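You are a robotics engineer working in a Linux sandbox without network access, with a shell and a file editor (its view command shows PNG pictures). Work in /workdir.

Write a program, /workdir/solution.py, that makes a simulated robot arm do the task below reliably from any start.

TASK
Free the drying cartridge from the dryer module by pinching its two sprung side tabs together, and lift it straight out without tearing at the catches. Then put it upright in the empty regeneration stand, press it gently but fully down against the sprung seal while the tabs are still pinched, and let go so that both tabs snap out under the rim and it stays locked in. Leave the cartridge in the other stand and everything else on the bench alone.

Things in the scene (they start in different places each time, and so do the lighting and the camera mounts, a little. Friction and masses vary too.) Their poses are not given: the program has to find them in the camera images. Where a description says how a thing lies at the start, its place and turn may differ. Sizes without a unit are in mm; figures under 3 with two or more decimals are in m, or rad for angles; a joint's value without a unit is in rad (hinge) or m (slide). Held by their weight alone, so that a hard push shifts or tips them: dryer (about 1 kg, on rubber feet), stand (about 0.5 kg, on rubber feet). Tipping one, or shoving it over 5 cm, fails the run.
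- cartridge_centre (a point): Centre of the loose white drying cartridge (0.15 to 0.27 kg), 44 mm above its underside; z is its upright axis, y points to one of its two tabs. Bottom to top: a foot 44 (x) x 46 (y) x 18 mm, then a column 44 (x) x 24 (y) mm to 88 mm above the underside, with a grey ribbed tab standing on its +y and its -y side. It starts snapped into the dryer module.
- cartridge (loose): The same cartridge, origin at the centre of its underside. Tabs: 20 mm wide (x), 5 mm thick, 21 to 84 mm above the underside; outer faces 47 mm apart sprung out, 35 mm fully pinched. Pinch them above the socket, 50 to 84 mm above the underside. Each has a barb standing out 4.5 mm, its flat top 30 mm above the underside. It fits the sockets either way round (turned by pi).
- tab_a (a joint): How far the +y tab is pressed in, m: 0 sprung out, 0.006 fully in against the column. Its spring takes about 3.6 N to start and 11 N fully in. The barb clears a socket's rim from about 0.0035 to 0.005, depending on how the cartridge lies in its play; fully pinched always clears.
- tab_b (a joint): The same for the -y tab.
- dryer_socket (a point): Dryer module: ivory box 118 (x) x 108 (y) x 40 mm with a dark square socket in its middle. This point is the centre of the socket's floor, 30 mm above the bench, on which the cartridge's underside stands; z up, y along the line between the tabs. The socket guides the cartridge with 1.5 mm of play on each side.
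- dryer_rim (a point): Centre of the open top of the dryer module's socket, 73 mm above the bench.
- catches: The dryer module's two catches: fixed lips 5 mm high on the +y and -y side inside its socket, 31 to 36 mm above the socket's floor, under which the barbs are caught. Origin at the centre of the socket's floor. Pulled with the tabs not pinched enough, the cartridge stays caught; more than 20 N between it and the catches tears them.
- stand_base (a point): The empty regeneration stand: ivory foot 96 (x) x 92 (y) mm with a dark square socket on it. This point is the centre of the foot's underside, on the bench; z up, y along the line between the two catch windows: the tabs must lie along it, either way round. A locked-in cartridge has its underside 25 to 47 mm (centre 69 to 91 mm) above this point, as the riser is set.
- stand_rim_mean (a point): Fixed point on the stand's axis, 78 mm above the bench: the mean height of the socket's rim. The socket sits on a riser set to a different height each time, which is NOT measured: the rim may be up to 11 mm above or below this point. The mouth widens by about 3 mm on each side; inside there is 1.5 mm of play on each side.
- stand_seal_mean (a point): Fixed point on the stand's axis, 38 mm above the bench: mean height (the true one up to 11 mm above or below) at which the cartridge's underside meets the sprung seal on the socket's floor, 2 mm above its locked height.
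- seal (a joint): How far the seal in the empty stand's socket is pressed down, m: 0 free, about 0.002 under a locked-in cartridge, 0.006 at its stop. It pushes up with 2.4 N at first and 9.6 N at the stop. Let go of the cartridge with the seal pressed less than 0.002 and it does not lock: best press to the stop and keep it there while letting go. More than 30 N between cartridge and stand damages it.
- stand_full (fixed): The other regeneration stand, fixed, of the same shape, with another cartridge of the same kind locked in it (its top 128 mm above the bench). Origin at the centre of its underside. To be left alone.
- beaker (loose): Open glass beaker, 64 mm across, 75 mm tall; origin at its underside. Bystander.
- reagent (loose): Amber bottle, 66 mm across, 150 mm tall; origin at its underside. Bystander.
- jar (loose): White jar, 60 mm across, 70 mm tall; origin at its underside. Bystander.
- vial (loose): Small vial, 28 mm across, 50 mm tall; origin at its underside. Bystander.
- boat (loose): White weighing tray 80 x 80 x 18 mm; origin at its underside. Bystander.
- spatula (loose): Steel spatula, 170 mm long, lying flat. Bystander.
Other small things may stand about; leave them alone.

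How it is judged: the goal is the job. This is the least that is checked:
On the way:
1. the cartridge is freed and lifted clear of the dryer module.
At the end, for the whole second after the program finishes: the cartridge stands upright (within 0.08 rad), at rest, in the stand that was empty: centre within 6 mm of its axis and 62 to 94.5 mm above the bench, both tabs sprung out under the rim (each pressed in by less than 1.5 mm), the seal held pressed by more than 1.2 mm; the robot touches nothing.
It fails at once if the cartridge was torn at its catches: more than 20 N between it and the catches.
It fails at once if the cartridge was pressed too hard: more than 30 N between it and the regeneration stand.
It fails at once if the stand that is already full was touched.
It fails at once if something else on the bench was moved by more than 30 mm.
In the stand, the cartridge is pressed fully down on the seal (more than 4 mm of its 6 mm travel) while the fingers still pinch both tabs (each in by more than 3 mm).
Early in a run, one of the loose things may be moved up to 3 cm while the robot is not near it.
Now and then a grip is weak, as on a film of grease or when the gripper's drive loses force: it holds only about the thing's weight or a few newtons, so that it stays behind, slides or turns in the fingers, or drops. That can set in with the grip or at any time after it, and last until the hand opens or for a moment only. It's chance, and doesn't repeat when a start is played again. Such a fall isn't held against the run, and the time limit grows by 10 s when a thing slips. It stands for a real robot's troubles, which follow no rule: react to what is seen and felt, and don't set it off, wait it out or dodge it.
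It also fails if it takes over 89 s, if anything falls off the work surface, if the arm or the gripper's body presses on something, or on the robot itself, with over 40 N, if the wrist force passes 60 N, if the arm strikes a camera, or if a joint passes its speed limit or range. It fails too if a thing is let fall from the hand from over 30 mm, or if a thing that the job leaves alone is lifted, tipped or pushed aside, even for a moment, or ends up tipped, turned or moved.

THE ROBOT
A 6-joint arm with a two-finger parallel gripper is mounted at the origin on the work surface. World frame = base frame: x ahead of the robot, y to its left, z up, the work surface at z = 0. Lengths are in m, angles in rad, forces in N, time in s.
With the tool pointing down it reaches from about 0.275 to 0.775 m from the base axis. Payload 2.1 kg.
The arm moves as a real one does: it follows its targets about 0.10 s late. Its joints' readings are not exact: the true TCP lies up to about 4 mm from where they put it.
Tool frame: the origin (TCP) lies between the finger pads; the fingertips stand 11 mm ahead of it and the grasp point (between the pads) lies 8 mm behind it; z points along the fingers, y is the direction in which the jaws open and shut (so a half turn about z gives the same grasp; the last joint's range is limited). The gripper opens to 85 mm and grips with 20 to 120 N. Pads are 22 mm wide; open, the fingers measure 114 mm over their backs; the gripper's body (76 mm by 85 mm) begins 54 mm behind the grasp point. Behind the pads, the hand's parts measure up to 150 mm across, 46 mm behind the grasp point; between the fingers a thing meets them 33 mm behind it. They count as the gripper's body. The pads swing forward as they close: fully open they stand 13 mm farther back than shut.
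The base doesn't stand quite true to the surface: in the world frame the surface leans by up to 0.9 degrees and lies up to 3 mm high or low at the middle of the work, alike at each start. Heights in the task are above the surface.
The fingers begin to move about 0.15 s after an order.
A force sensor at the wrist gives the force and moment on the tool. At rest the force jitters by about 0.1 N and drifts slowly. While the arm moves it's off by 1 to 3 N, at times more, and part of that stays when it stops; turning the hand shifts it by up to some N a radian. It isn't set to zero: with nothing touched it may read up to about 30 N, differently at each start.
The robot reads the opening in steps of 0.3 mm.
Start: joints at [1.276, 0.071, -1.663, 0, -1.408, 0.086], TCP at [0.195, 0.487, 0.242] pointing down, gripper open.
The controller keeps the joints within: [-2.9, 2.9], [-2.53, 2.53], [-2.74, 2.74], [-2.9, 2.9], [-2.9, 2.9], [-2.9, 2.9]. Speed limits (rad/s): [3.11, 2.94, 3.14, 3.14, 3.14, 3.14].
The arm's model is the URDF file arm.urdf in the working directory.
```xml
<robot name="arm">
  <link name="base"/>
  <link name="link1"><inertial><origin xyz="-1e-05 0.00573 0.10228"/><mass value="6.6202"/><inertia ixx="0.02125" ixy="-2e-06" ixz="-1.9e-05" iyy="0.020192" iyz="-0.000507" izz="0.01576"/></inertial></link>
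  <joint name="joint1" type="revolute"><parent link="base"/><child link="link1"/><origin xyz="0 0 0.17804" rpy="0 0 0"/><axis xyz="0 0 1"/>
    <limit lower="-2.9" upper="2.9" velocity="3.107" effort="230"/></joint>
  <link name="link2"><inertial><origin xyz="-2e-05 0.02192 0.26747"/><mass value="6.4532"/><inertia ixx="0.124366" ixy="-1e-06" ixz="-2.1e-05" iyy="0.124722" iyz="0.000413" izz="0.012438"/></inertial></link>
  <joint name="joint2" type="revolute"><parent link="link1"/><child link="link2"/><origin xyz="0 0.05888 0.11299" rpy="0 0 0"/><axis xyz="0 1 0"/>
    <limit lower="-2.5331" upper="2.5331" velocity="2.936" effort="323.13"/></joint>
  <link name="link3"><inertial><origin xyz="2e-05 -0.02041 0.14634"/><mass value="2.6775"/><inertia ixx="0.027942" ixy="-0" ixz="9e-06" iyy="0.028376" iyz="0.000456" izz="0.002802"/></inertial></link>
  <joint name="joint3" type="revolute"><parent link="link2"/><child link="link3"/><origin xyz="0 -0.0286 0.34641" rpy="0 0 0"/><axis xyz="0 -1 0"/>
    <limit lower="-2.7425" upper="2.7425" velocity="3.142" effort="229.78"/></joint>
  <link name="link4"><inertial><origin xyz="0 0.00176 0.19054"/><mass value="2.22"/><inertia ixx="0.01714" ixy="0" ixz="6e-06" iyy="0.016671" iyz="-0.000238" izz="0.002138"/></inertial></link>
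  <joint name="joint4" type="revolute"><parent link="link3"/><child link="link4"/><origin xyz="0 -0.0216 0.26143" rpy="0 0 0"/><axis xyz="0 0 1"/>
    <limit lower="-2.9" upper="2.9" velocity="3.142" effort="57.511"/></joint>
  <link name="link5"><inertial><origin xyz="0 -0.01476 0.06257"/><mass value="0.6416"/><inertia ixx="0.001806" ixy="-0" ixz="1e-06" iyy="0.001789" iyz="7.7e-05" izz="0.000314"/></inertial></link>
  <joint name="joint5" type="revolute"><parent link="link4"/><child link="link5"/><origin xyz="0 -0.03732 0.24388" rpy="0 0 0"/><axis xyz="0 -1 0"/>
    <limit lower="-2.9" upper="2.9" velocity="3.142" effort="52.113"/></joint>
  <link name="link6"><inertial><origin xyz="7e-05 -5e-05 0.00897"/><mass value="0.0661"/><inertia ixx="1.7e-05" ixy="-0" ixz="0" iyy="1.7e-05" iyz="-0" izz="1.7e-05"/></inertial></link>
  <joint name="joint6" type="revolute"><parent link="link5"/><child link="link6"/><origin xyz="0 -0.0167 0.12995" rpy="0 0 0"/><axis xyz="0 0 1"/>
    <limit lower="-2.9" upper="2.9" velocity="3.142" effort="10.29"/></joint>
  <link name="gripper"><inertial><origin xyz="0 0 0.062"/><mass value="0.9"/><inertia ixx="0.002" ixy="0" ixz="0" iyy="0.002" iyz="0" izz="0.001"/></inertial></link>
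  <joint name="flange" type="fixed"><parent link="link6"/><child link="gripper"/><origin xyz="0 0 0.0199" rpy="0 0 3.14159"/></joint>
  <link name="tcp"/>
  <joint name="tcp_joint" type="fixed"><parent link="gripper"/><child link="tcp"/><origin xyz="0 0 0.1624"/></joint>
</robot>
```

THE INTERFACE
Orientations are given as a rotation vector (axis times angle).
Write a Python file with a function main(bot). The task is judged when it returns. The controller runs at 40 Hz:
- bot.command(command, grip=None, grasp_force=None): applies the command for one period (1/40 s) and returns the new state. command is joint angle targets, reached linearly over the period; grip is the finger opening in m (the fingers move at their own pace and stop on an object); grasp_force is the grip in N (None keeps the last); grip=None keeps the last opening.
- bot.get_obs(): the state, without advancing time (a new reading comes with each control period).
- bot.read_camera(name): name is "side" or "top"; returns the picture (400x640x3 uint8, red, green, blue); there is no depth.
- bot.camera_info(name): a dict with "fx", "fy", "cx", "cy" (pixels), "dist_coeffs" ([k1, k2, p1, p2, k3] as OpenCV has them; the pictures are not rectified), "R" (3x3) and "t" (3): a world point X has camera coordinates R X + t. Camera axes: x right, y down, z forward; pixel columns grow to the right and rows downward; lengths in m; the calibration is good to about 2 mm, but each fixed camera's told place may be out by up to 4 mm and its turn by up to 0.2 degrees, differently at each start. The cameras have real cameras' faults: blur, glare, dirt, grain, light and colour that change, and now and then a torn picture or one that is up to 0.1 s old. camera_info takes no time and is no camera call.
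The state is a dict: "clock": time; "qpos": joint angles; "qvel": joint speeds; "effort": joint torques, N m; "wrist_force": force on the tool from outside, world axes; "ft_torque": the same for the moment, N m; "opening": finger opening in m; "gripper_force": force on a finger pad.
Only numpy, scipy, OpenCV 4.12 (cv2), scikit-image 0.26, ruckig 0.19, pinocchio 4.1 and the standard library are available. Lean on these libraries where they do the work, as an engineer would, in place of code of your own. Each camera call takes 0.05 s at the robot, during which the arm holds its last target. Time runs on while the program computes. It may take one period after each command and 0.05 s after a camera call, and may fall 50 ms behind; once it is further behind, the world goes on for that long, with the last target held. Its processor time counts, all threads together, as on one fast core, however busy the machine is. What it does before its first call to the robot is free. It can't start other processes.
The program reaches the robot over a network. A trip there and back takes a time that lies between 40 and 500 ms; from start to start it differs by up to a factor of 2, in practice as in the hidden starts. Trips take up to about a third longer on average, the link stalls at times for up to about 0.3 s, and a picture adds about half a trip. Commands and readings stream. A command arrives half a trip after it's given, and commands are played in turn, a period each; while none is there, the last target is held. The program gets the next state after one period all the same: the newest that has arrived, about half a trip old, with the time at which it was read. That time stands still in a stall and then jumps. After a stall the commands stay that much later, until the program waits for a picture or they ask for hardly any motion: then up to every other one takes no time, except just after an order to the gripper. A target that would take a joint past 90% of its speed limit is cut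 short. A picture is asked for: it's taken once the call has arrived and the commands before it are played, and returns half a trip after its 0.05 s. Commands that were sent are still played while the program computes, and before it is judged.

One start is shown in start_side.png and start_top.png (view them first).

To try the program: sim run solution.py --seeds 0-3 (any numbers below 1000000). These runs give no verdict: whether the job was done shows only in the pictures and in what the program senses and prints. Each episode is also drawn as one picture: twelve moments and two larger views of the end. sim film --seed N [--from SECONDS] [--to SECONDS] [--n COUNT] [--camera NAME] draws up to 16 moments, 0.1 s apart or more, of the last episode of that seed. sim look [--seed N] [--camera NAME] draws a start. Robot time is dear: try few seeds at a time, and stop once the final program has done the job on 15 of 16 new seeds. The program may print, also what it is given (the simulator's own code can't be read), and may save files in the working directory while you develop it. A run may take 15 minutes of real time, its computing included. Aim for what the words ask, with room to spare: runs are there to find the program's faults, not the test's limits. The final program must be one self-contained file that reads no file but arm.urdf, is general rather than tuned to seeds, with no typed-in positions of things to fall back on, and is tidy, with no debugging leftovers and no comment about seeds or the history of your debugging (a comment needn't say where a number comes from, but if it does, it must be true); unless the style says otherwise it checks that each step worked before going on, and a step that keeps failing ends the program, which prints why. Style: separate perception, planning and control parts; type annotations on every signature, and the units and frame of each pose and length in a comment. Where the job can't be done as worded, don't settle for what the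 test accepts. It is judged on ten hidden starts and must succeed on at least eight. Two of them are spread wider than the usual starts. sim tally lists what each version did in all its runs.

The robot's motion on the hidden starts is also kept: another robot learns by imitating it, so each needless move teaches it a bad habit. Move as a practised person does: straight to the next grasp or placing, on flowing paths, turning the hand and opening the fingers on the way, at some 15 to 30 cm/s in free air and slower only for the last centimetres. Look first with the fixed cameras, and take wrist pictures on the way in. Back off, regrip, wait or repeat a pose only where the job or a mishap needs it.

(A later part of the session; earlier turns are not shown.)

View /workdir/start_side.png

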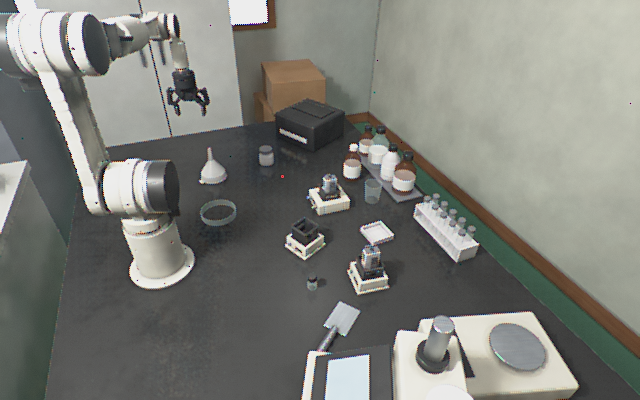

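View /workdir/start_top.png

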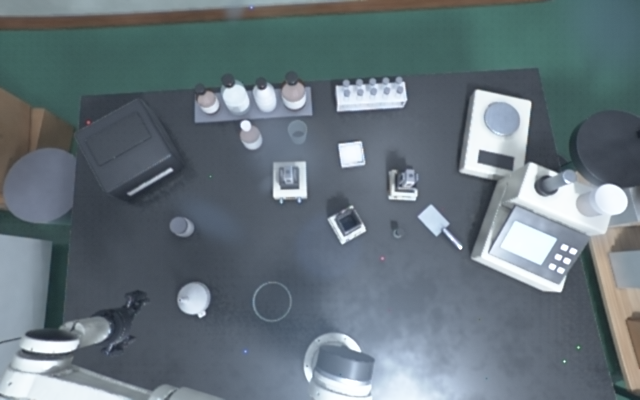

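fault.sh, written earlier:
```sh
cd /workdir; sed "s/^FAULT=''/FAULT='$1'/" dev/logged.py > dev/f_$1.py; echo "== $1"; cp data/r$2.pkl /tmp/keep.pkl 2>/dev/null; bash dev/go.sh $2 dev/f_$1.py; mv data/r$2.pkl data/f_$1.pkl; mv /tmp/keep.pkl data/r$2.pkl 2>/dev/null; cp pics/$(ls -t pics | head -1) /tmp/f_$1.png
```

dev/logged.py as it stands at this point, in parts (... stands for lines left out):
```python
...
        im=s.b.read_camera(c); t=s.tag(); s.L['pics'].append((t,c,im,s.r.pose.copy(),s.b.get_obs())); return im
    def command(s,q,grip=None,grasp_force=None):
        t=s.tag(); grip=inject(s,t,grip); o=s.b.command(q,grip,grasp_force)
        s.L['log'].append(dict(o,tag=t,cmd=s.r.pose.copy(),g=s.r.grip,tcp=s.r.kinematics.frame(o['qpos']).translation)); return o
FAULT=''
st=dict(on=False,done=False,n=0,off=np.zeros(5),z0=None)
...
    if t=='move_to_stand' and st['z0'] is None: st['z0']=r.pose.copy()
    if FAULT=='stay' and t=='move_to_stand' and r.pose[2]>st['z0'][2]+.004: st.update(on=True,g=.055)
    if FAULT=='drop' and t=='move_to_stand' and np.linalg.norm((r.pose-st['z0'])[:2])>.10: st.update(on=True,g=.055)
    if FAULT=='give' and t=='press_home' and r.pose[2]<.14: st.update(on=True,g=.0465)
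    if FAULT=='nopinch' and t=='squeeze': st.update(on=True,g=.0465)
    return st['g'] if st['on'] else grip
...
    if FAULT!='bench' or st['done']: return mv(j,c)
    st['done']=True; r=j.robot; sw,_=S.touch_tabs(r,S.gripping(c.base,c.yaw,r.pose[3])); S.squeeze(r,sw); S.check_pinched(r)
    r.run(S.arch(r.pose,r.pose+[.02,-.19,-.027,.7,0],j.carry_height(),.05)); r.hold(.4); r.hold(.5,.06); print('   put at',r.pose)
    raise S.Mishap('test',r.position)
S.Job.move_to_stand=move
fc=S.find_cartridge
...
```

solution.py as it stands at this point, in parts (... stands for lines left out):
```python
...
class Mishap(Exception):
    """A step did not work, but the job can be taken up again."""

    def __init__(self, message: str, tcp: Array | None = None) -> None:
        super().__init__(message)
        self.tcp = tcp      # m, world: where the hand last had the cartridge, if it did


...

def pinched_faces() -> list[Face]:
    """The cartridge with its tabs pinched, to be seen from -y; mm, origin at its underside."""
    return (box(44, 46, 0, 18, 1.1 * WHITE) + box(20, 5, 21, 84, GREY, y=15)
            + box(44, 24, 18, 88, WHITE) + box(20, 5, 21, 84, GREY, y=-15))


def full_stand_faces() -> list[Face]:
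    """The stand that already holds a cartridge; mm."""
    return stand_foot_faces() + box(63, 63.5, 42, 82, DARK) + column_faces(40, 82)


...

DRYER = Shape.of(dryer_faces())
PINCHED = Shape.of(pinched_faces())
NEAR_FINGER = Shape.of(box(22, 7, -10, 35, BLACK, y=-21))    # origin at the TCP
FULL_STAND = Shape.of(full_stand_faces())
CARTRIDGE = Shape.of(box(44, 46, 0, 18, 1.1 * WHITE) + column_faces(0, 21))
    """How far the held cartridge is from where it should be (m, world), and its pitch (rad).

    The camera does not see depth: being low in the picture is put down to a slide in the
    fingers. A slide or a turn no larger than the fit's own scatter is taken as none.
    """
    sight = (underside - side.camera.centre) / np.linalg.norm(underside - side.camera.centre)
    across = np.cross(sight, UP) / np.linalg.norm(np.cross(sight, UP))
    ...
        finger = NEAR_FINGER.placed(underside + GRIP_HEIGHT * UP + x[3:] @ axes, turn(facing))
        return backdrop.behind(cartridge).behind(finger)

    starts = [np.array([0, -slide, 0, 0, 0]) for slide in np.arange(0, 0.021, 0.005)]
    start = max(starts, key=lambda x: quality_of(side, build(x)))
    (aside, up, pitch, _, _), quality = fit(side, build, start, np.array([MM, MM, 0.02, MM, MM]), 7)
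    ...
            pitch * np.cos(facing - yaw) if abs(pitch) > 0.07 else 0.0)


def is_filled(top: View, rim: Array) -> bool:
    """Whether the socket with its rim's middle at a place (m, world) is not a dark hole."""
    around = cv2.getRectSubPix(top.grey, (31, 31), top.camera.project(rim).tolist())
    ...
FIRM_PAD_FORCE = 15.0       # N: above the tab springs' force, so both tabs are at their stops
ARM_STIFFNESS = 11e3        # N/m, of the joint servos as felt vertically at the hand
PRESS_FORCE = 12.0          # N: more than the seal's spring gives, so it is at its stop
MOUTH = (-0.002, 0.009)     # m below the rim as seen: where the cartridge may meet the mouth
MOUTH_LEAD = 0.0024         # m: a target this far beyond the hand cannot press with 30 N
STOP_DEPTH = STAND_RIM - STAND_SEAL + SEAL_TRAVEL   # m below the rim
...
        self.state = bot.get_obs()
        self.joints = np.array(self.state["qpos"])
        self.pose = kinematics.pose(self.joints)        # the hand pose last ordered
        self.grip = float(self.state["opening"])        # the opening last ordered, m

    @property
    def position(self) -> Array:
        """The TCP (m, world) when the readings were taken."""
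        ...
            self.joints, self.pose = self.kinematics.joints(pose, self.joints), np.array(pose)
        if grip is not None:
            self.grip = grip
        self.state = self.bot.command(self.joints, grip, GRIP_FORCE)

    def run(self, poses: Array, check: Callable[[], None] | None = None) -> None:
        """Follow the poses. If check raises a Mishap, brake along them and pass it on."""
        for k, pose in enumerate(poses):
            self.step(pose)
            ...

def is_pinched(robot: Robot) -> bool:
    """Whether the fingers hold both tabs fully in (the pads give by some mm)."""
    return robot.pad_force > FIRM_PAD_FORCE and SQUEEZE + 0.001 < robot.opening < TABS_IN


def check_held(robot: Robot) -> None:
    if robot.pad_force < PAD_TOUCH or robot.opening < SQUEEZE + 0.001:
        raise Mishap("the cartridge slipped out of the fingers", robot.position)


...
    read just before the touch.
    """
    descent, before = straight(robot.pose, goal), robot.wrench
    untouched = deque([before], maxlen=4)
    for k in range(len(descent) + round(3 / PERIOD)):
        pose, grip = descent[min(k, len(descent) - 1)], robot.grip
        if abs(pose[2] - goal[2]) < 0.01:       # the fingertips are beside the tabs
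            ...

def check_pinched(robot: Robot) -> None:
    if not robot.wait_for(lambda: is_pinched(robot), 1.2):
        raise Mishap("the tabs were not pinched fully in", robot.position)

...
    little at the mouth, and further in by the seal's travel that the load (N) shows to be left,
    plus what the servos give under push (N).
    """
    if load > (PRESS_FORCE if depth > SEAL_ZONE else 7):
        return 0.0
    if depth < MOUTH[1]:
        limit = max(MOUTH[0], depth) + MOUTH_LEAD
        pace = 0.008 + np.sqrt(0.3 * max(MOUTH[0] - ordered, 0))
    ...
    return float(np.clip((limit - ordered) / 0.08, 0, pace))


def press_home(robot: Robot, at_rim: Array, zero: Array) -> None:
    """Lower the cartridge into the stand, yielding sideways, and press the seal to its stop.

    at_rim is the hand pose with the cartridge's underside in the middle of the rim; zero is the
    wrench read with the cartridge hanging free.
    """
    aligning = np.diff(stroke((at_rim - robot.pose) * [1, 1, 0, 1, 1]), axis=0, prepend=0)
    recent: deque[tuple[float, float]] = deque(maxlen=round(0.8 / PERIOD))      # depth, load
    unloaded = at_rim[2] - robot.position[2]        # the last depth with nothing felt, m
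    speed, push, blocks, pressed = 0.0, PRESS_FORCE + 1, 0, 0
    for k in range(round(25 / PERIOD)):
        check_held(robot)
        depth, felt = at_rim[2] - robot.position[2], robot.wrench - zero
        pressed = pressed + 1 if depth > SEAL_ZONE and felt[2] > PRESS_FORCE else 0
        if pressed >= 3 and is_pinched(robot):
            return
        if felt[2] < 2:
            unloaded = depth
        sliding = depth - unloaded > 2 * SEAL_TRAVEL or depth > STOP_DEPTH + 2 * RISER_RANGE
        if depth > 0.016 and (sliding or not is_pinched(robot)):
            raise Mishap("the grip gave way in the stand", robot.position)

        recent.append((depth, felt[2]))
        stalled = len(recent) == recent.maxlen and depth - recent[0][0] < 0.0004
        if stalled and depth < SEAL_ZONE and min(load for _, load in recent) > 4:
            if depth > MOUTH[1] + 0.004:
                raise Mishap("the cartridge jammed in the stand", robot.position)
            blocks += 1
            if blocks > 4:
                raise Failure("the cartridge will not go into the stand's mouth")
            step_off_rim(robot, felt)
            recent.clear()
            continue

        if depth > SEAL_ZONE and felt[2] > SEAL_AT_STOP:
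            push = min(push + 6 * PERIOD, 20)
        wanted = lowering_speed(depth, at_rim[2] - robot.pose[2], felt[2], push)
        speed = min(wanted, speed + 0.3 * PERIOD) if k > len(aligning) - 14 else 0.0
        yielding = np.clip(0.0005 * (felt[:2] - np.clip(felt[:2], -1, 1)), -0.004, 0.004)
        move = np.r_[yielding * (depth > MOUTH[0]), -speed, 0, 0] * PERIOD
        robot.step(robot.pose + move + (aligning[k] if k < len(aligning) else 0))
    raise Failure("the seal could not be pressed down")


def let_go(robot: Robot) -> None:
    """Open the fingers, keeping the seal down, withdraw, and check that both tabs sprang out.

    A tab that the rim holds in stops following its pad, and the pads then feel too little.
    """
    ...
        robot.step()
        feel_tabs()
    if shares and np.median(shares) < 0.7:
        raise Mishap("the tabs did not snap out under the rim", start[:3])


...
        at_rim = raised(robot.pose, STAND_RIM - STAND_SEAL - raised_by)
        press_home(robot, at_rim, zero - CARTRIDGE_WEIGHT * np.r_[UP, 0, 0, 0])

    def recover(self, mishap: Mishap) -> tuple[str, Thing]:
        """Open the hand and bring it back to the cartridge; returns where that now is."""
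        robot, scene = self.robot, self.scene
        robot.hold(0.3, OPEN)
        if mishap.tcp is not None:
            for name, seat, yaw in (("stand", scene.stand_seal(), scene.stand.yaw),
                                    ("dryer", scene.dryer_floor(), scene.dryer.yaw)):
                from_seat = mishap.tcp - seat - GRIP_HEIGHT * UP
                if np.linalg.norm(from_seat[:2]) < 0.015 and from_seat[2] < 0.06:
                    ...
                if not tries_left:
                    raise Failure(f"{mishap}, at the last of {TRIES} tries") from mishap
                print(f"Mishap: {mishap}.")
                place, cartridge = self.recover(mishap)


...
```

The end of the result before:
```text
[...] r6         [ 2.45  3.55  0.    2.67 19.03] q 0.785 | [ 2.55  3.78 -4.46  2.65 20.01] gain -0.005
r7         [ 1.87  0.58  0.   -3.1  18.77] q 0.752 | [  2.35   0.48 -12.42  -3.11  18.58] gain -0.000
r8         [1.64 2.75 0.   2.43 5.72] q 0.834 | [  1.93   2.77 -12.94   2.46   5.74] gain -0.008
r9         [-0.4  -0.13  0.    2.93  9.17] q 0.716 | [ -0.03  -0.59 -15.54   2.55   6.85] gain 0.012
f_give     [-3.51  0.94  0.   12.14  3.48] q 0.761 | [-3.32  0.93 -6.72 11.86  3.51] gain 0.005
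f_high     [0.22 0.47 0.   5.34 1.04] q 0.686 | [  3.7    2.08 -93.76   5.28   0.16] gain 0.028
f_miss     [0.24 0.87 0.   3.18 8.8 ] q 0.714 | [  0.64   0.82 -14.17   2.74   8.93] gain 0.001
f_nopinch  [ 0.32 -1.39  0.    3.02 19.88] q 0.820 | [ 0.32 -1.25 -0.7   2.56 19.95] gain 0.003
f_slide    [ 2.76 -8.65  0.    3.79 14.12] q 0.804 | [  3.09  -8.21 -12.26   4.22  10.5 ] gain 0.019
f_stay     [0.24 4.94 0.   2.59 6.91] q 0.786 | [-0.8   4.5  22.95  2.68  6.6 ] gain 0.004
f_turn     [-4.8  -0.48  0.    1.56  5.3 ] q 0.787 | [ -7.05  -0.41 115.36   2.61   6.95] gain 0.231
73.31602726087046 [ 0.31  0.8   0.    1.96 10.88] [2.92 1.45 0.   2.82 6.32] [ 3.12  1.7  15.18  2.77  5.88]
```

```bash
cd /workdir; python3 - <<'E'
def sub(f,a,b,n=1):
    s=open(f).read(); assert a in s,(f,a); open(f,'w').write(s.replace(a,b,n))
def between(f,a,b,new):
    s=open(f).read(); i=s.index(a); j=s.index(b,i) if b else len(s); open(f,'w').write(s[:i]+new+s[j:])
A,B,C,D,E,F,G=['parts/'+n+'.py' for n in('a_head','b_models','c_fit','d_scene','e_plan','f_control','g_job')]
between(A,'''

    def __init__(self, message''',"\n\ndef turn","\n")
sub(B,'''    return (box(44, 46, 0, 18, 1.1 * WHITE) + box(20, 5, 21, 84, GREY, y=15)
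            + box(44, 24, 18, 88, WHITE) + box(20, 5, 21, 84, GREY, y=-15))''','''    return (box(44, 46, 0, 18, 1.1 * WHITE) + box(20, 5, 21, 84, GREY, y=15)
            + box(44, 24, 18, 88, WHITE) + label(-22, -5, 5, 58, 82) + box(20, 5, 21, 84, GREY, y=-15))


def finger_faces() -> list[Face]:
    """The dark part of the finger on the -y tab; mm, origin at the TCP."""
    return box(16, 8, 1, 32, BLACK, y=-21.5) + box(27, 22, 28, 53, 1.1 * BLACK, y=-28.5)''')
sub(B,"Shape.of(box(22, 7, -10, 35, BLACK, y=-21))    # origin at the TCP","Shape.of(finger_faces())")
sub(D,"    fingers. A slide or a turn no larger than the fit's own scatter is taken as none.\n","    fingers. A turn or a long slide is believed only if it fits clearly better than none.\n")
between(D,"    starts = [np.array([0, -slide","def is_filled",'''    x, quality = fit(side, build, np.zeros(5), np.array([MM, MM, 0, MM, MM]))
    slipped = max((fit(side, build, np.array([0, -slide, 0, 0, 0]), np.array([MM, MM, 0.02, MM, MM]))
                   for slide in (0, 0.009, 0.018)), key=lambda result: result[1])
    if 1 - slipped[1] < 0.88 * (1 - quality):
        x, quality = slipped
    aside, up, pitch = x[:3]
    if quality < GOOD_FIT or abs(aside) > 0.015:
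        return None
    trust_up = 1.0 if up < -0.003 else 0.3      # a small rise or fall is mostly the fit's scatter
    return aside * across + trust_up * up * UP, pitch * np.cos(facing - yaw)


''')
sub(F,"MOUTH = (-0.002,","MOUTH = (-0.003,")
sub(F,"the opening last ordered, m\n","the opening last ordered, m\n        self.last_touch: Array | None = None            # the TCP when the pads last felt something\n")
sub(F,"grip, GRIP_FORCE)\n","grip, GRIP_FORCE)\n        if self.pad_force > PAD_TOUCH:\n            self.last_touch = self.position\n")
sub(F,"SQUEEZE + 0.001 < robot.opening < TABS_IN","robot.opening < TABS_IN")
sub(F,"PAD_TOUCH or robot.opening < SQUEEZE + 0.001","PAD_TOUCH and robot.opening < SQUEEZE + 0.002")
sub(F,'", robot.position)','")',9); sub(F,'", start[:3])','")')
sub(F,"    untouched = deque([before], maxlen=4)\n","    untouched, robot.last_touch = deque([before], maxlen=4), None\n")
between(F,"def press_home","def let_go",'''def press_home(robot: Robot, at_rim: Array, zero: Array) -> None:
    """Lower the cartridge into the stand, yielding sideways, and press the seal to its stop.

    at_rim is the hand pose with the cartridge's underside in the middle of the rim; zero is the
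    wrench read with the cartridge hanging free. Depths are in m below the rim.
    """
    aligning = np.diff(stroke((at_rim - robot.pose) * [1, 1, 0, 1, 1]), axis=0, prepend=0)
    deepest = unloaded = at_rim[2] - robot.position[2]
    speed, push, stalled, blocks, pressed = 0.0, PRESS_FORCE + 1, 0.0, 0, 0
    for k in itertools.count():
        check_held(robot)
        depth, ordered = at_rim[2] - robot.position[2], at_rim[2] - robot.pose[2]
        felt = robot.wrench - zero
        load = felt[2] - 0.7 * max(np.linalg.norm(felt[:2]) - 2.5, 0)       # less the walls' friction
        pressed = pressed + 1 if depth > SEAL_ZONE and load > PRESS_FORCE else 0
        if pressed >= 3 and is_pinched(robot):
            return

        unloaded = depth if load < 2 else unloaded
        sliding = depth - unloaded > 1.5 * SEAL_TRAVEL or depth > STOP_DEPTH + 2 * RISER_RANGE
        if depth > 0.016 and (sliding or not is_pinched(robot)):
            robot.run(robot.pose + upward(max(ordered - STOP_DEPTH, 0)))    # room for the fingers to open
            raise Mishap("the grip gave way in the stand")

        deepest, stalled = (depth, 0.0) if depth > deepest + 0.0004 else (deepest, stalled + PERIOD)
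        if stalled > 0.8 and felt[2] > 4 and depth < MOUTH[1] + 0.004:
            blocks += 1
            if blocks > 4:
                raise Failure("the cartridge will not go into the stand's mouth")
            step_off_rim(robot, felt)
            deepest, stalled, speed = at_rim[2] - robot.position[2], 0.0, 0.0
            continue
        if stalled > 3:
            raise Mishap("the cartridge jammed in the stand")

        if depth > SEAL_ZONE and felt[2] > 0.85 * SEAL_AT_STOP:
            push = min(push + 5 * PERIOD, MOST_PUSH)
        enough = load > PRESS_FORCE or felt[2] > (MOST_PUSH if depth > SEAL_ZONE else 7)
        waiting = k < len(aligning) - 14
        wanted = 0.0 if enough or waiting else lowering_speed(depth, ordered, felt[2], push)
        speed = min(wanted, speed + 0.3 * PERIOD)
        yielding = np.clip(0.0005 * (felt[:2] - np.clip(felt[:2], -1, 1)), -0.004, 0.004)
        move = np.r_[yielding * (depth > MOUTH[0]), -speed, 0, 0] * PERIOD
        robot.step(robot.pose + move + (aligning[k] if k < len(aligning) else 0))


''')
sub(F,'''    if load > (PRESS_FORCE if depth > SEAL_ZONE else 7):
        return 0.0
''','')
sub(F,"MOUTH = (","MOST_PUSH = 19.0            # N, friction included\nMOUTH = (")
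sub(G,"def recover(self, mishap: Mishap)","def recover(self)"); sub(G,"self.recover(mishap)","self.recover()"); sub(G,"mishap.tcp","robot.last_touch",9)
s=open('dev/logged.py').read()
s=s.replace("S.Mishap('test',r.position)","S.Mishap('test')").replace("if FAULT=='give' and","if FAULT in('give','grease') and")
s=s.replace("        s.L['log'].append(","        if FAULT=='grease' and st['on'] and not st['done']: o=dict(o,opening=.0304,gripper_force=30.)\n        s.L['log'].append(")
open('dev/logged.py','w').write(s)
E
cat parts/*.py > solution.py; cat solution.py; awk 'length>110' solution.py; python3 -m pyflakes solution.py
```

```bash
cd /workdir; bash dev/fault.sh grease 13; bash dev/fault.sh missy 39; bash dev/fault.sh turn 8; bash dev/fault.sh stay 45
```

```text
"""Move the drying cartridge from the dryer module into the empty regeneration stand.

Units are m, rad, N and s, and the frame is the robot's base frame ("world"),
unless a comment says otherwise.

Perception  draws box models of the things and fits them to the camera pictures.
Planning    turns the poses found into hand poses and overlapping smooth strokes.
Control     streams the strokes and does the pinch, the press and the release by feel.
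"""
from __future__ import annotations

import itertools
from collections import deque
from collections.abc import Callable, Sequence
from dataclasses import dataclass, replace
from typing import Any

import cv2
import numpy as np
import pinocchio as pin
import ruckig
from scipy.optimize import least_squares
from scipy.spatial.transform import Rotation

cv2.setNumThreads(1)

Array = np.ndarray
MM = 1e-3
UP = np.array([0.0, 0.0, 1.0])

# Heights above the bench, m.
DRYER_FLOOR = 0.030
DRYER_RIM = 0.073
STAND_RIM = 0.078       # with the riser at its mean
STAND_SEAL = 0.038      # with the riser at its mean
RISER_RANGE = 0.011     # either way from the mean

# The cartridge and the seal: lengths in m, forces in N.
CARTRIDGE_WEIGHT = 2.0  # about
TABS_OUT = 0.047
TABS_IN = 0.035
TAB_PRELOAD = 3.6
TAB_RATE = (11.0 - TAB_PRELOAD) / 0.006     # N/m
SEAL_TRAVEL = 0.006
SEAL_PRELOAD = 2.4
SEAL_AT_STOP = 9.6
SEAL_RATE = (SEAL_AT_STOP - SEAL_PRELOAD) / SEAL_TRAVEL     # N/m

GRIP_HEIGHT = 0.069     # m, of the TCP above the cartridge's underside


class Failure(Exception):
    """A step keeps failing; the message says why."""


class Mishap(Exception):
    """A step did not work, but the job can be taken up again."""


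def turn(yaw: float, pitch: float = 0.0) -> Array:
    """Rotation by pitch about y and then by yaw about the vertical (rad)."""
    cz, sz, cy, sy = np.cos(yaw), np.sin(yaw), np.cos(pitch), np.sin(pitch)
    return np.array([[cz * cy, -sz, cz * sy], [sz * cy, cz, sz * sy], [-sy, 0.0, cy]])


def nearest_half_turn(angle: float, reference: float) -> float:
    """The angle plus the multiple of pi that brings it nearest the reference (rad)."""
    return angle + np.pi * round((reference - angle) / np.pi)


# ======================================================================================
# Perception: models
# ======================================================================================

# A face is four corners (mm, the thing's own frame, counter-clockwise from outside) and a
# nominal brightness. A model lists its faces so that later ones hide earlier ones.
Face = tuple[list[tuple[float, float, float]], float]
BENCH, IVORY, WHITE, GREY, DARK, BLACK = 0.3, 1.0, 0.7, 0.45, 0.25, 0.1


SIDE = 0.72     # an upright face's brightness as a share of a level one's


def lid(sx: float, sy: float, z: float, shade: float, x: float = 0, y: float = 0) -> list[Face]:
    """An upward rectangle, sx by sy, centred on (x, y, z); mm."""
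    signs = ((-1, -1), (1, -1), (1, 1), (-1, 1))
    return [([(x + i * sx / 2, y + j * sy / 2, z) for i, j in signs], shade)]


def walls(sx: float, sy: float, z0: float, z1: float, shade: float,
          x: float = 0, y: float = 0) -> list[Face]:
    """The -y, +x, +y and -x sides of an upright box; mm."""
    low, high = lid(sx, sy, z0, 0, x, y)[0][0], lid(sx, sy, z1, 0, x, y)[0][0]
    return [([low[k - 1], low[k], high[k], high[k - 1]], shade) for k in (1, 2, 3, 0)]


def box(sx: float, sy: float, z0: float, z1: float, shade: float,
        x: float = 0, y: float = 0) -> list[Face]:
    """An upright box whose sides are a little darker than its top; mm."""
    return walls(sx, sy, z0, z1, SIDE * shade, x, y) + lid(sx, sy, z1, shade, x, y)


def label(x: float, y0: float, y1: float, z0: float, z1: float) -> list[Face]:
    """A dark patch that faces -x; mm."""
    return [([(x, y1, z0), (x, y0, z0), (x, y0, z1), (x, y1, z1)], 0.8 * DARK)]


def inward(faces: list[Face]) -> list[Face]:
    """The same faces as seen from the other side."""
    return [(corners[::-1], shade) for corners, shade in faces]


def column_faces(base: float, cut: float) -> list[Face]:
    """The part above height cut of a cartridge whose underside is at height base; mm."""
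    return (box(20, 5, cut, base + 84, GREY, y=21) + box(44, 24, cut, base + 88, WHITE)
            + lid(9, 9, base + 89, 0.35) + label(-22, -5, 5, base + 58, base + 82)
            + box(20, 5, cut, base + 84, GREY, y=-21))


def dryer_faces() -> list[Face]:
    """The dryer module with the cartridge in it; mm, origin on the bench under its socket."""
    return (box(118, 108, 4, 40, IVORY) + label(-59, -14, 14, 22, 27)
            + box(18, 9, 18, 26, WHITE, -68, 30) + box(18, 9, 18, 26, WHITE, -68, -30)
            + box(67, 62, 40, 73, DARK) + column_faces(30, 73))


def stand_foot_faces() -> list[Face]:
    """A stand's ivory plate and collar; mm, origin on the bench under its socket."""
    return (box(96, 92, 3.5, 7.5, 0.95 * IVORY) + box(85, 85, 7.5, 42, IVORY)
            + label(-42.5, -27, 1, 19.5, 25) + label(-42.5, 23, 28, 15.5, 20.5))


def socket_faces(z0: float, z1: float, tops: Sequence[float]) -> list[Face]:
    """A length of a stand's socket, with the brightness of its -x, -y, +x and +y tops; mm."""
    outer, inner = lid(63, 63.5, z1, 0)[0][0], lid(50, 50, z1, 0)[0][0]
    return (inward(walls(50, 50, z0, z1, BLACK)) + walls(63, 63.5, z0, z1, 0.34)
            + [([outer[k - 1], outer[k], inner[k], inner[k - 1]], tops[k]) for k in range(4)])


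def empty_stand_faces(riser: float) -> list[Face]:
    """The empty stand, its socket raised by riser from the mean; mm."""
    rim = STAND_RIM / MM + riser
    lintel, sill = rim - 8.5, max(rim - 26, 42.1)       # top and bottom of the catch windows
    front, back = (walls(6.5, 63.5, sill, lintel, 0.34, x) for x in (-28.25, 28.25))
    between = [(front[1][0], BLACK), (back[3][0], BLACK), *front[::2], *back[::2], front[3], back[1]]
    behind_window = lid(50, 11, 42, 0.8, y=37)          # this part of the collar may be in shadow
    return (stand_foot_faces() + behind_window + lid(50, 50, 42, 0.05)
            + socket_faces(42, sill, (0.05, 0.3, 0.05, 0.31)) + between
            + socket_faces(lintel, rim, [0.29] * 4))


def pinched_faces() -> list[Face]:
    """The cartridge with its tabs pinched, to be seen from -y; mm, origin at its underside."""
    return (box(44, 46, 0, 18, 1.1 * WHITE) + box(20, 5, 21, 84, GREY, y=15)
            + box(44, 24, 18, 88, WHITE) + label(-22, -5, 5, 58, 82) + box(20, 5, 21, 84, GREY, y=-15))


def finger_faces() -> list[Face]:
    """The dark part of the finger on the -y tab; mm, origin at the TCP."""
    return box(16, 8, 1, 32, BLACK, y=-21.5) + box(27, 22, 28, 53, 1.1 * BLACK, y=-28.5)


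def full_stand_faces() -> list[Face]:
    """The stand that already holds a cartridge; mm."""
    return stand_foot_faces() + box(63, 63.5, 42, 82, DARK) + column_faces(40, 82)


@dataclass(frozen=True)
class Shape:
    """Faces to draw. Those with the same nominal brightness and normal form one surface."""
    corners: Array      # (faces, 4, 3), m
    surfaces: Array     # (faces), each face's surface; number 0 is the bench
    shades: Array       # (surfaces), nominal brightness
    normals: Array      # (surfaces, 3), in the thing's own frame

    @staticmethod
    def of(faces: list[Face]) -> Shape:
        corners = np.array([face[0] for face in faces], float)
        normals = np.cross(corners[:, 2] - corners[:, 0], corners[:, 3] - corners[:, 1])
        looks = [(face[1], *normal) for face, normal in zip(faces, np.sign(normals).tolist())]
        distinct = [(BENCH, 0, 0, 0), *dict.fromkeys(looks)]
        table = np.array(distinct)
        return Shape(corners * MM, np.array([distinct.index(look) for look in looks]),
                     table[:, 0], table[:, 1:])

    def placed(self, origin: Array, rotation: Array) -> Shape:
        """The shape with its origin (m) and axes put into the world."""
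        return replace(self, corners=self.corners @ rotation.T + origin)

    def behind(self, other: Shape) -> Shape:
        """Both shapes, the other one drawn over this one."""
        return Shape(np.concatenate([self.corners, other.corners]),
                     np.r_[self.surfaces, other.surfaces + len(self.shades) - 1],
                     np.r_[self.shades, other.shades[1:]], np.r_[self.normals, other.normals[1:]])

    def lighting(self) -> Array:
        """Brightness patterns (surfaces, 6) that light and exposure mix: a veil, the bench
        alone, the nominal shades, and light from along each axis."""
        bench = np.arange(len(self.shades)) == 0
        return np.c_[np.ones(len(bench)), bench, self.shades, self.normals * self.shades[:, None]]


DRYER = Shape.of(dryer_faces())
PINCHED = Shape.of(pinched_faces())
NEAR_FINGER = Shape.of(finger_faces())
FULL_STAND = Shape.of(full_stand_faces())
CARTRIDGE = Shape.of(box(44, 46, 0, 18, 1.1 * WHITE) + column_faces(0, 21))


def empty_stand(riser: float) -> Shape:
    """The empty stand, its socket raised by riser (m) from the mean."""
    return Shape.of(empty_stand_faces(riser / MM))


# ======================================================================================
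# Perception: fitting a model to a picture
# ======================================================================================

OVERSAMPLE = 4
PICTURE_BLUR, MODEL_BLUR = 0.8, 0.95    # px
SHADE_TIE = 1.5    # how firmly the faces' brightness is tied to the nominal pattern


@dataclass(frozen=True)
class Camera:
    """A fixed camera: a world point X (m) has camera coordinates rotation @ X + shift."""
    matrix: Array
    distortion: Array
    rotation: Array
    shift: Array

    @staticmethod
    def of(info: dict[str, Any]) -> Camera:
        matrix = np.array([[info["fx"], 0, info["cx"]], [0, info["fy"], info["cy"]], [0, 0, 1.0]])
        return Camera(matrix, np.array(info["dist_coeffs"], float),
                      np.array(info["R"], float), np.array(info["t"], float))

    @property
    def centre(self) -> Array:
        """Where the camera is (m, world)."""
        return -self.rotation.T @ self.shift

    def project(self, points: Array) -> Array:
        """Pixels (..., 2) of world points (..., 3) in m."""
        local = points.reshape(-1, 3) @ self.rotation.T + self.shift
        pixels = cv2.projectPoints(local, np.zeros(3), np.zeros(3), self.matrix, self.distortion)[0]
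        return pixels.reshape(*points.shape[:-1], 2)

    def slide(self, point: Array, pixels: Array) -> Array:
        """The level displacement (m, world) that moves a point's image by so many pixels."""
        target = (self.project(point) + pixels).reshape(1, 1, 2)
        ray = self.rotation.T @ [*cv2.undistortPoints(target, self.matrix, self.distortion).ravel(), 1]
        return self.centre + ray * (point[2] - self.centre[2]) / ray[2] - point

    def corrected(self, error: Array) -> Camera:
        """The camera turned by error[:3] (rad) and shifted by error[3:] (m) in its own frame."""
        extra = Rotation.from_rotvec(error[:3]).as_matrix()
        return replace(self, rotation=extra @ self.rotation, shift=extra @ self.shift + error[3:])


@dataclass(frozen=True)
class View:
    """A grey picture (0 to 1) and the camera that took it."""
    camera: Camera
    grey: Array

    @staticmethod
    def of(camera: Camera, picture: Array) -> View:
        """The brightness is compressed, so that edges in the dark sockets count too."""
        return View(camera, (picture.astype(np.float32) @ np.float32([0.3, 0.5, 0.2]) / 255 + 0.02) ** 0.4)


def band_pass(image: Array, blur: float) -> Array:
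    """Keeps edges; drops grain (below blur, px) and most of the uneven light."""
    return cv2.GaussianBlur(image, (0, 0), blur) - 0.8 * cv2.GaussianBlur(image, (0, 0), 3.0)


class Window:
    """The part of a picture around a shape, in which shapes can be drawn."""

    def __init__(self, camera: Camera, shape: Shape, margin: int,
                 oversample: int = OVERSAMPLE) -> None:
        pixels = camera.project(shape.corners).reshape(-1, 2)
        self.camera, self.oversample = camera, oversample
        self.corner = np.floor(pixels.min(0)).astype(int) - margin      # px: column, row
        self.size = np.ceil(pixels.max(0)).astype(int) + margin + 1 - self.corner

    def cut(self, image: Array, extra: int = 0) -> Array:
        """The window's part of an image, with extra px all round."""
        return cv2.getRectSubPix(image, (self.size + 2 * extra).tolist(),
                                 (self.corner + (self.size - 1) / 2).tolist())

    def face_numbers(self, shape: Shape) -> Array:
        """Oversampled map of the face seen at each place; 0 is the bench."""
        pixels = self.camera.project(shape.corners)
        a, b = pixels[:, 2] - pixels[:, 0], pixels[:, 3] - pixels[:, 1]
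        fixed = np.round(((pixels - self.corner + 0.5) * self.oversample - 0.5) * 16).astype(np.int32)
        numbers = np.zeros(self.size[::-1] * self.oversample, np.uint8)
        for k in np.flatnonzero(a[:, 0] * b[:, 1] < a[:, 1] * b[:, 0]):
            cv2.fillConvexPoly(numbers, fixed[k], int(shape.surfaces[k]), cv2.LINE_8, 4)
        return numbers

    def draw(self, shape: Shape, shades: Array) -> Array:
        """The shape with the given brightness of bench and faces."""
        table = np.zeros(256, np.float32)
        table[:len(shades)] = shades
        return cv2.resize(cv2.LUT(self.face_numbers(shape), table), self.size.tolist(),
                          interpolation=cv2.INTER_AREA)

    def coverage(self, shape: Shape) -> Array:
        """The share of each pixel that the bench and each face cover: (rows, columns, n + 1)."""
        numbers, count = self.face_numbers(shape), len(shape.shades)
        rows, columns = (np.arange(n) // self.oversample for n in numbers.shape)
        bins = (rows[:, None] * self.size[0] + columns) * count + numbers
        shares = np.bincount(bins.ravel(), minlength=self.size.prod() * count)
        return shares.reshape(*self.size[::-1], count).astype(np.float32) / self.oversample ** 2


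def search(view: View, shape: Shape, reach: int) -> tuple[float, Array]:
    """Best correlation with the shape within reach px, and the level move to there (m, world)."""
    window = Window(view.camera, shape, 3, oversample=2)
    scores = cv2.matchTemplate(band_pass(window.cut(view.grey, reach), 0.7),
                               band_pass(window.draw(shape, shape.shades), 1.1),
                               cv2.TM_CCOEFF_NORMED)
    _, score, _, where = cv2.minMaxLoc(scores)
    return score, view.camera.slide(shape.corners.mean((0, 1)), np.array(where) - reach)


class Comparison:
    """A shape laid over a picture, with each face given the brightness that suits best."""

    def __init__(self, view: View, window: Window, shape: Shape) -> None:
        self.window = window
        cover = window.coverage(shape)
        self.mask = cv2.dilate((cover[..., 0] < 0.9).astype(np.uint8), np.ones((5, 5))) > 0
< truncated lines 336-765 >
...Array, check: Callable[[], None] | None = None) -> None:
        """Follow the poses. If check raises a Mishap, brake along them and pass it on."""
        for k, pose in enumerate(poses):
            self.step(pose)
            try:
                if check:
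                    check()
            except Mishap:
                for index in k + np.cumsum(np.linspace(0.9, 0.1, 9)):
                    self.step(np.array([np.interp(index, np.arange(len(poses)), c) for c in poses.T]))
                raise

    def hold(self, seconds: float, grip: float | None = None) -> None:
        for _ in range(round(seconds / PERIOD)):
            self.step(grip=grip)

    def wait_for(self, done: Callable[[], bool], seconds: float) -> bool:
        """Hold still until done, but no longer than so many seconds."""
        for _ in range(round(seconds / PERIOD)):
            if done():
                return True
            self.step()
        return done()

    def look(self, name: str, camera: Camera) -> View:
        picture = self.bot.read_camera(name)
        self.state = self.bot.get_obs()
        return View.of(camera, picture)


def is_pinched(robot: Robot) -> bool:
    """Whether the fingers hold both tabs fully in (the pads give by some mm)."""
    return robot.pad_force > FIRM_PAD_FORCE and robot.opening < TABS_IN


def check_held(robot: Robot) -> None:
    if robot.pad_force < PAD_TOUCH and robot.opening < SQUEEZE + 0.002:
        raise Mishap("the cartridge slipped out of the fingers")


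def touch_tabs(robot: Robot, goal: Array) -> tuple[float, Array]:
    """Lower the open hand to goal, around the cartridge, and close it until a pad meets a tab.

    Returns how far the cartridge is from the hand's middle along the jaws (m), and the wrench
    read just before the touch.
    """
    descent, before = straight(robot.pose, goal), robot.wrench
    untouched, robot.last_touch = deque([before], maxlen=4), None
    for k in range(len(descent) + round(3 / PERIOD)):
        pose, grip = descent[min(k, len(descent) - 1)], robot.grip
        if abs(pose[2] - goal[2]) < 0.01:       # the fingertips are beside the tabs
            grip -= (0.06 if grip > 0.064 else 0.028) * PERIOD
        robot.step(pose, max(grip, min(TABS_OUT, robot.opening) - 0.002, SQUEEZE))
        if robot.wrench[2] - before[2] > 20:
            raise Mishap("the hand landed on something")
        if robot.pad_force < PAD_TOUCH:
            untouched.append(robot.wrench)
        elif k >= len(descent):
            zero = np.mean(untouched, 0)
            moment = (robot.wrench - zero)[3:] @ turn(goal[3])[:, 0]
            return np.sign(moment) * max(robot.opening - TABS_OUT, 0) / 2, zero
    raise Mishap("the fingers closed on nothing")


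def squeeze(robot: Robot, sideways: float) -> None:
    """Centre the hand on the tabs (a move of sideways, m, along the jaws) and press them in.

    The hand rises as the pads swing forward, so that they do not ram the cartridge down.
    """
    robot.run(robot.pose + stroke(np.r_[sideways * turn(robot.pose[3])[:, 1], 0, 0]))
    start, first = robot.pose, robot.grip
    for grip in np.linspace(first, SQUEEZE, 15)[1:]:
        swing = pad_lag(min(first, TABS_OUT)) - pad_lag(min(grip, TABS_OUT))
        robot.step(raised(start, swing), grip)


def check_pinched(robot: Robot) -> None:
    if not robot.wait_for(lambda: is_pinched(robot), 1.2):
        raise Mishap("the tabs were not pinched fully in")


def step_off_rim(robot: Robot, felt: Array) -> None:
    """Unload the cartridge and shift it away from the edge on which the wrench felt acts."""
    lever, height = SENSOR_TO_TCP + GRIP_HEIGHT, robot.position[2]
    edge = np.array([-(felt[4] + lever * felt[0]), felt[3] - lever * felt[1]])
    aside = stroke(np.r_[-0.003 * edge / np.linalg.norm(edge), 0, 0, 0])
    robot.run(robot.pose + overlay((0, upward(height + 0.002 - robot.pose[2])), (5, aside)))
    robot.wait_for(lambda: robot.position[2] > height + 0.0015, 1.0)


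def lowering_speed(depth: float, ordered: float, load: float, push: float) -> float:
    """How fast (m/s) to lower the cartridge, whose underside is depth (m) below the rim.

    The readings come late, so the force is bounded by how far the ordered depth may lead: a
    little at the mouth, and further in by the seal's travel that the load (N) shows to be left,
    plus what the servos give under push (N).
    """
    if depth < MOUTH[1]:
        limit = max(MOUTH[0], depth) + MOUTH_LEAD
        pace = 0.008 + np.sqrt(0.3 * max(MOUTH[0] - ordered, 0))
    else:
        travel_left = np.clip((SEAL_AT_STOP - load) / SEAL_RATE, 0, SEAL_TRAVEL)
        limit, pace = depth + travel_left + push / ARM_STIFFNESS, 0.022
    return float(np.clip((limit - ordered) / 0.08, 0, pace))


def press_home(robot: Robot, at_rim: Array, zero: Array) -> None:
    """Lower the cartridge into the stand, yielding sideways, and press the seal to its stop.

    at_rim is the hand pose with the cartridge's underside in the middle of the rim; zero is the
    wrench read with the cartridge hanging free. Depths are in m below the rim.
    """
    aligning = np.diff(stroke((at_rim - robot.pose) * [1, 1, 0, 1, 1]), axis=0, prepend=0)
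    deepest = unloaded = at_rim[2] - robot.position[2]
    speed, push, stalled, blocks, pressed = 0.0, PRESS_FORCE + 1, 0.0, 0, 0
    for k in itertools.count():
        check_held(robot)
        depth, ordered = at_rim[2] - robot.position[2], at_rim[2] - robot.pose[2]
        felt = robot.wrench - zero
        load = felt[2] - 0.7 * max(np.linalg.norm(felt[:2]) - 2.5, 0)       # less the walls' friction
        pressed = pressed + 1 if depth > SEAL_ZONE and load > PRESS_FORCE else 0
        if pressed >= 3 and is_pinched(robot):
            return

        unloaded = depth if load < 2 else unloaded
        sliding = depth - unloaded > 1.5 * SEAL_TRAVEL or depth > STOP_DEPTH + 2 * RISER_RANGE
        if depth > 0.016 and (sliding or not is_pinched(robot)):
            robot.run(robot.pose + upward(max(ordered - STOP_DEPTH, 0)))    # room for the fingers to open
            raise Mishap("the grip gave way in the stand")

        deepest, stalled = (depth, 0.0) if depth > deepest + 0.0004 else (deepest, stalled + PERIOD)
        if stalled > 0.8 and felt[2] > 4 and depth < MOUTH[1] + 0.004:
            blocks += 1
            if blocks > 4:
                raise Failure("the cartridge will not go into the stand's mouth")
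            step_off_rim(robot, felt)
            deepest, stalled, speed = at_rim[2] - robot.position[2], 0.0, 0.0
            continue
        if stalled > 3:
            raise Mishap("the cartridge jammed in the stand")

        if depth > SEAL_ZONE and felt[2] > 0.85 * SEAL_AT_STOP:
            push = min(push + 5 * PERIOD, MOST_PUSH)
        enough = load > PRESS_FORCE or felt[2] > (MOST_PUSH if depth > SEAL_ZONE else 7)
        waiting = k < len(aligning) - 14
        wanted = 0.0 if enough or waiting else lowering_speed(depth, ordered, felt[2], push)
        speed = min(wanted, speed + 0.3 * PERIOD)
        yielding = np.clip(0.0005 * (felt[:2] - np.clip(felt[:2], -1, 1)), -0.004, 0.004)
        move = np.r_[yielding * (depth > MOUTH[0]), -speed, 0, 0] * PERIOD
        robot.step(robot.pose + move + (aligning[k] if k < len(aligning) else 0))


def let_go(robot: Robot) -> None:
    """Open the fingers, keeping the seal down, withdraw, and check that both tabs sprang out.

    A tab that the rim holds in stops following its pad, and the pads then feel too little.
    """
    start, shares = robot.pose, []

    def feel_tabs() -> None:
        if TABS_OUT - 0.0045 < robot.opening < TABS_OUT - 0.0015:
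            shares.append(robot.pad_force / (TAB_PRELOAD + TAB_RATE * (TABS_OUT - robot.opening) / 2))

    for grip in np.r_[np.linspace(0.03, 0.049, 20), np.linspace(0.051, 0.066, 7)]:
        swing = pad_lag(np.clip(grip, TABS_IN, TABS_OUT)) - pad_lag(TABS_IN)
        robot.step(raised(start, -0.6 * swing), grip)
        feel_tabs()
    robot.run(robot.pose + upward(ABOVE_CARTRIDGE), feel_tabs)
    for _ in range(round(1.5 / PERIOD)):
        if robot.opening > 0.06:
            break
        robot.step()
        feel_tabs()
    if shares and np.median(shares) < 0.7:
        raise Mishap("the tabs did not snap out under the rim")


# ======================================================================================
# The job
# ======================================================================================

TRIES = 5


class Job:
    """The steps of the job, and how it is taken up again after a mishap."""

    def __init__(self, robot: Robot) -> None:
        self.robot, self.home = robot, robot.pose
        self.scene = self.first_look()

    def first_look(self) -> Scene:
        cameras = {name: Camera.of(self.robot.bot.camera_info(name)) for name in ("top", "side")}
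        for _ in range(TRIES):
            scene = survey({name: self.robot.look(name, camera) for name, camera in cameras.items()})
            if scene:
                return scene
        raise Failure("the dryer and the empty stand cannot be made out")

    def look(self, name: str) -> View:
        return self.robot.look(name, self.scene.cameras[name])

    def find_again(self, thing: Thing) -> tuple[Thing, View]:
        """A thing as the side camera shows it now; a move has to show in two pictures."""
        for _ in range(TRIES):
            view = self.look("side")
            now = follow(view, thing)
            if now is thing:
                return thing, view
            thing = now or thing
        raise Failure(f"the {thing.kind} cannot be made out any more")

    def carry_height(self) -> float:
        """The TCP's height (m, world) at which the cartridge clears everything on the bench."""
        return self.scene.dryer.base[2] + CARRY_HEIGHT + GRIP_HEIGHT

    def reach_for_dryer(self) -> Thing:
        """Bring the open hand above the cartridge and see that the dryer is still there."""
        robot, scene = self.robot, self.scene
        above = raised(gripping(scene.dryer_floor(), scene.dryer.yaw, robot.pose[3]), ABOVE_CARTRIDGE)
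        robot.step(grip=OPEN)
        robot.run(straight(robot.pose, above))
        scene.dryer, _ = self.find_again(scene.dryer)
        return Thing("cartridge", scene.dryer_floor(), scene.dryer.yaw)

    def move_to_stand(self, cartridge: Thing) -> None:
        """Pinch the cartridge, lift it out, carry it over and press it into the stand."""
        robot, scene = self.robot, self.scene
        sideways, _ = touch_tabs(robot, gripping(cartridge.base, cartridge.yaw, robot.pose[3]))
        squeeze(robot, sideways)
        scene.stand = follow(self.look("top"), scene.stand) or scene.stand
        check_pinched(robot)

        hold = robot.pose[:3] - cartridge.base      # m, world: from the underside to the TCP
        hover = scene.stand_rim() + ABOVE_RIM * UP
        goal = np.r_[hover + hold, hand_yaw(scene.stand.yaw, hover, robot.pose[3]), 0.0]
        robot.run(arch(robot.pose, goal, self.carry_height(), DRYER_RIM - DRYER_FLOOR + 0.01),
                  lambda: check_held(robot))
        robot.hold(0.2)

        scene.stand, view = self.find_again(scene.stand)
        check_held(robot)
        error, pitch = (see_held(view, scene.stand, hover, goal[3])
                        or see_held(self.look("side"), scene.stand, hover, goal[3])
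                        or (np.zeros(3), 0.0))
        yaw = nearest_half_turn(scene.stand.yaw, goal[3])
        hold = turn(yaw, -pitch) @ turn(goal[3]).T @ (hold - error)
        press_home(robot, np.r_[scene.stand_rim() + hold, yaw, -pitch], robot.wrench)

    def press_again(self, cartridge: Thing) -> None:
        """Pinch the cartridge where it stands in the stand and press it down.

        It may rest on the seal or hang higher on its barbs, so it is taken as in between.
        """
        robot, raised_by = self.robot, 0.006
        goal = raised(gripping(cartridge.base, cartridge.yaw, robot.pose[3]), raised_by)
        sideways, zero = touch_tabs(robot, goal)
        squeeze(robot, sideways)
        check_pinched(robot)
        at_rim = raised(robot.pose, STAND_RIM - STAND_SEAL - raised_by)
        press_home(robot, at_rim, zero - CARTRIDGE_WEIGHT * np.r_[UP, 0, 0, 0])

    def recover(self) -> tuple[str, Thing]:
        """Open the hand and bring it back to the cartridge; returns where that now is."""
        robot, scene = self.robot, self.scene
        robot.hold(0.3, OPEN)
        if robot.last_touch is not None:
            for name, seat, yaw in (("stand", scene.stand_seal(), scene.stand.yaw),
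                                    ("dryer", scene.dryer_floor(), scene.dryer.yaw)):
                from_seat = robot.last_touch - seat - GRIP_HEIGHT * UP
                if np.linalg.norm(from_seat[:2]) < 0.015 and from_seat[2] < 0.06:
                    return name, self.go_back(Thing("cartridge", seat, yaw))
        robot.run(arch(robot.pose, self.home, self.carry_height(), 0.05))
        for _ in range(TRIES):
            found = find_cartridge({name: self.look(name) for name in scene.cameras}, scene)
            if found:
                if found[1].distance(scene.full_stand) < 0.11:
                    raise Failure("the cartridge fell too near the full stand to be picked up")
                return found[0], self.go_back(found[1])
        raise Failure("the cartridge fell and is not standing upright anywhere in sight")

    def go_back(self, cartridge: Thing) -> Thing:
        """Bring the open hand above the cartridge, unless it is still around it."""
        robot = self.robot
        above = raised(gripping(cartridge.base, cartridge.yaw, robot.pose[3]), ABOVE_CARTRIDGE)
        away = np.linalg.norm((above - robot.pose)[:2])
        if away > 0.1:
            robot.run(arch(robot.pose, above, self.carry_height(), 0.0))
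        elif robot.pose[2] > above[2]:
            robot.run(straight(robot.pose, above))
        robot.wait_for(lambda: robot.opening > OPEN - 0.003, 1.0)
        return cartridge

    def run(self) -> None:
        place, cartridge = "dryer", self.reach_for_dryer()
        for tries_left in reversed(range(TRIES)):
            try:
                if place == "stand":
                    self.press_again(cartridge)
                else:
                    self.move_to_stand(cartridge)
                let_go(self.robot)
                return
            except Mishap as mishap:
                if not tries_left:
                    raise Failure(f"{mishap}, at the last of {TRIES} tries") from mishap
                print(f"Mishap: {mishap}.")
                place, cartridge = self.recover()


KINEMATICS = Kinematics()


def main(bot: Any) -> None:
    try:
        Job(Robot(bot, KINEMATICS)).run()
        print("The cartridge is locked in the stand.")
    except Failure as failure:
        print(f"Gave up: {failure}.")
```

```text
== grease
seed 13: ran (18.82 s, 0.41 s of it while the program computed)
  peaks : {'wrist_N': 25.01, 'joint_speed': 0.34}
  printed:
       held (([ 0.1631, -0.0837, -0.0294]), (-0.0))
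    Mishap: the grip gave way in the stand.
       press ends z 105.9 t 16.0
    The cartridge is locked in the stand.
1 run
== missy
seed 39: ran (19.2 s, 0.65 s of it while the program computed)
  peaks : {'wrist_N': 15.18, 'joint_speed': 0.26}
  printed:
       held (([ 0.9246, -0.6363,  1.7782]), (-0.0))
       blocked [-1.4158  0.8883 14.4773  0.5473  0.4118  0.0002] [ 0.7171 -2.913   3.776   0.      0.    ]
       press ends z 114.8 t 16.4
    The cartridge is locked in the stand.
1 run
== turn
seed 8: ran (18.08 s, 0.45 s of it while the program computed)
  peaks : {'wrist_N': 17.35, 'joint_speed': 0.29}
  printed:
       held (([-5.8018,  4.0227, -0.1282]), (-0.11195126810345514))
       press ends z 104.7 t 15.2
    The cartridge is locked in the stand.
1 run
== stay
seed 45: ran (22.09 s, 0.42 s of it while the program computed)
  peaks : {'wrist_N': 19.17, 'joint_speed': 0.25}
  printed:
    Mishap: the cartridge slipped out of the fingers.
       held (([ 1.8661, -0.5723,  4.2769]), (-0.0))
       press ends z 97.0 t 19.2
    The cartridge is locked in the stand.
1 run
```

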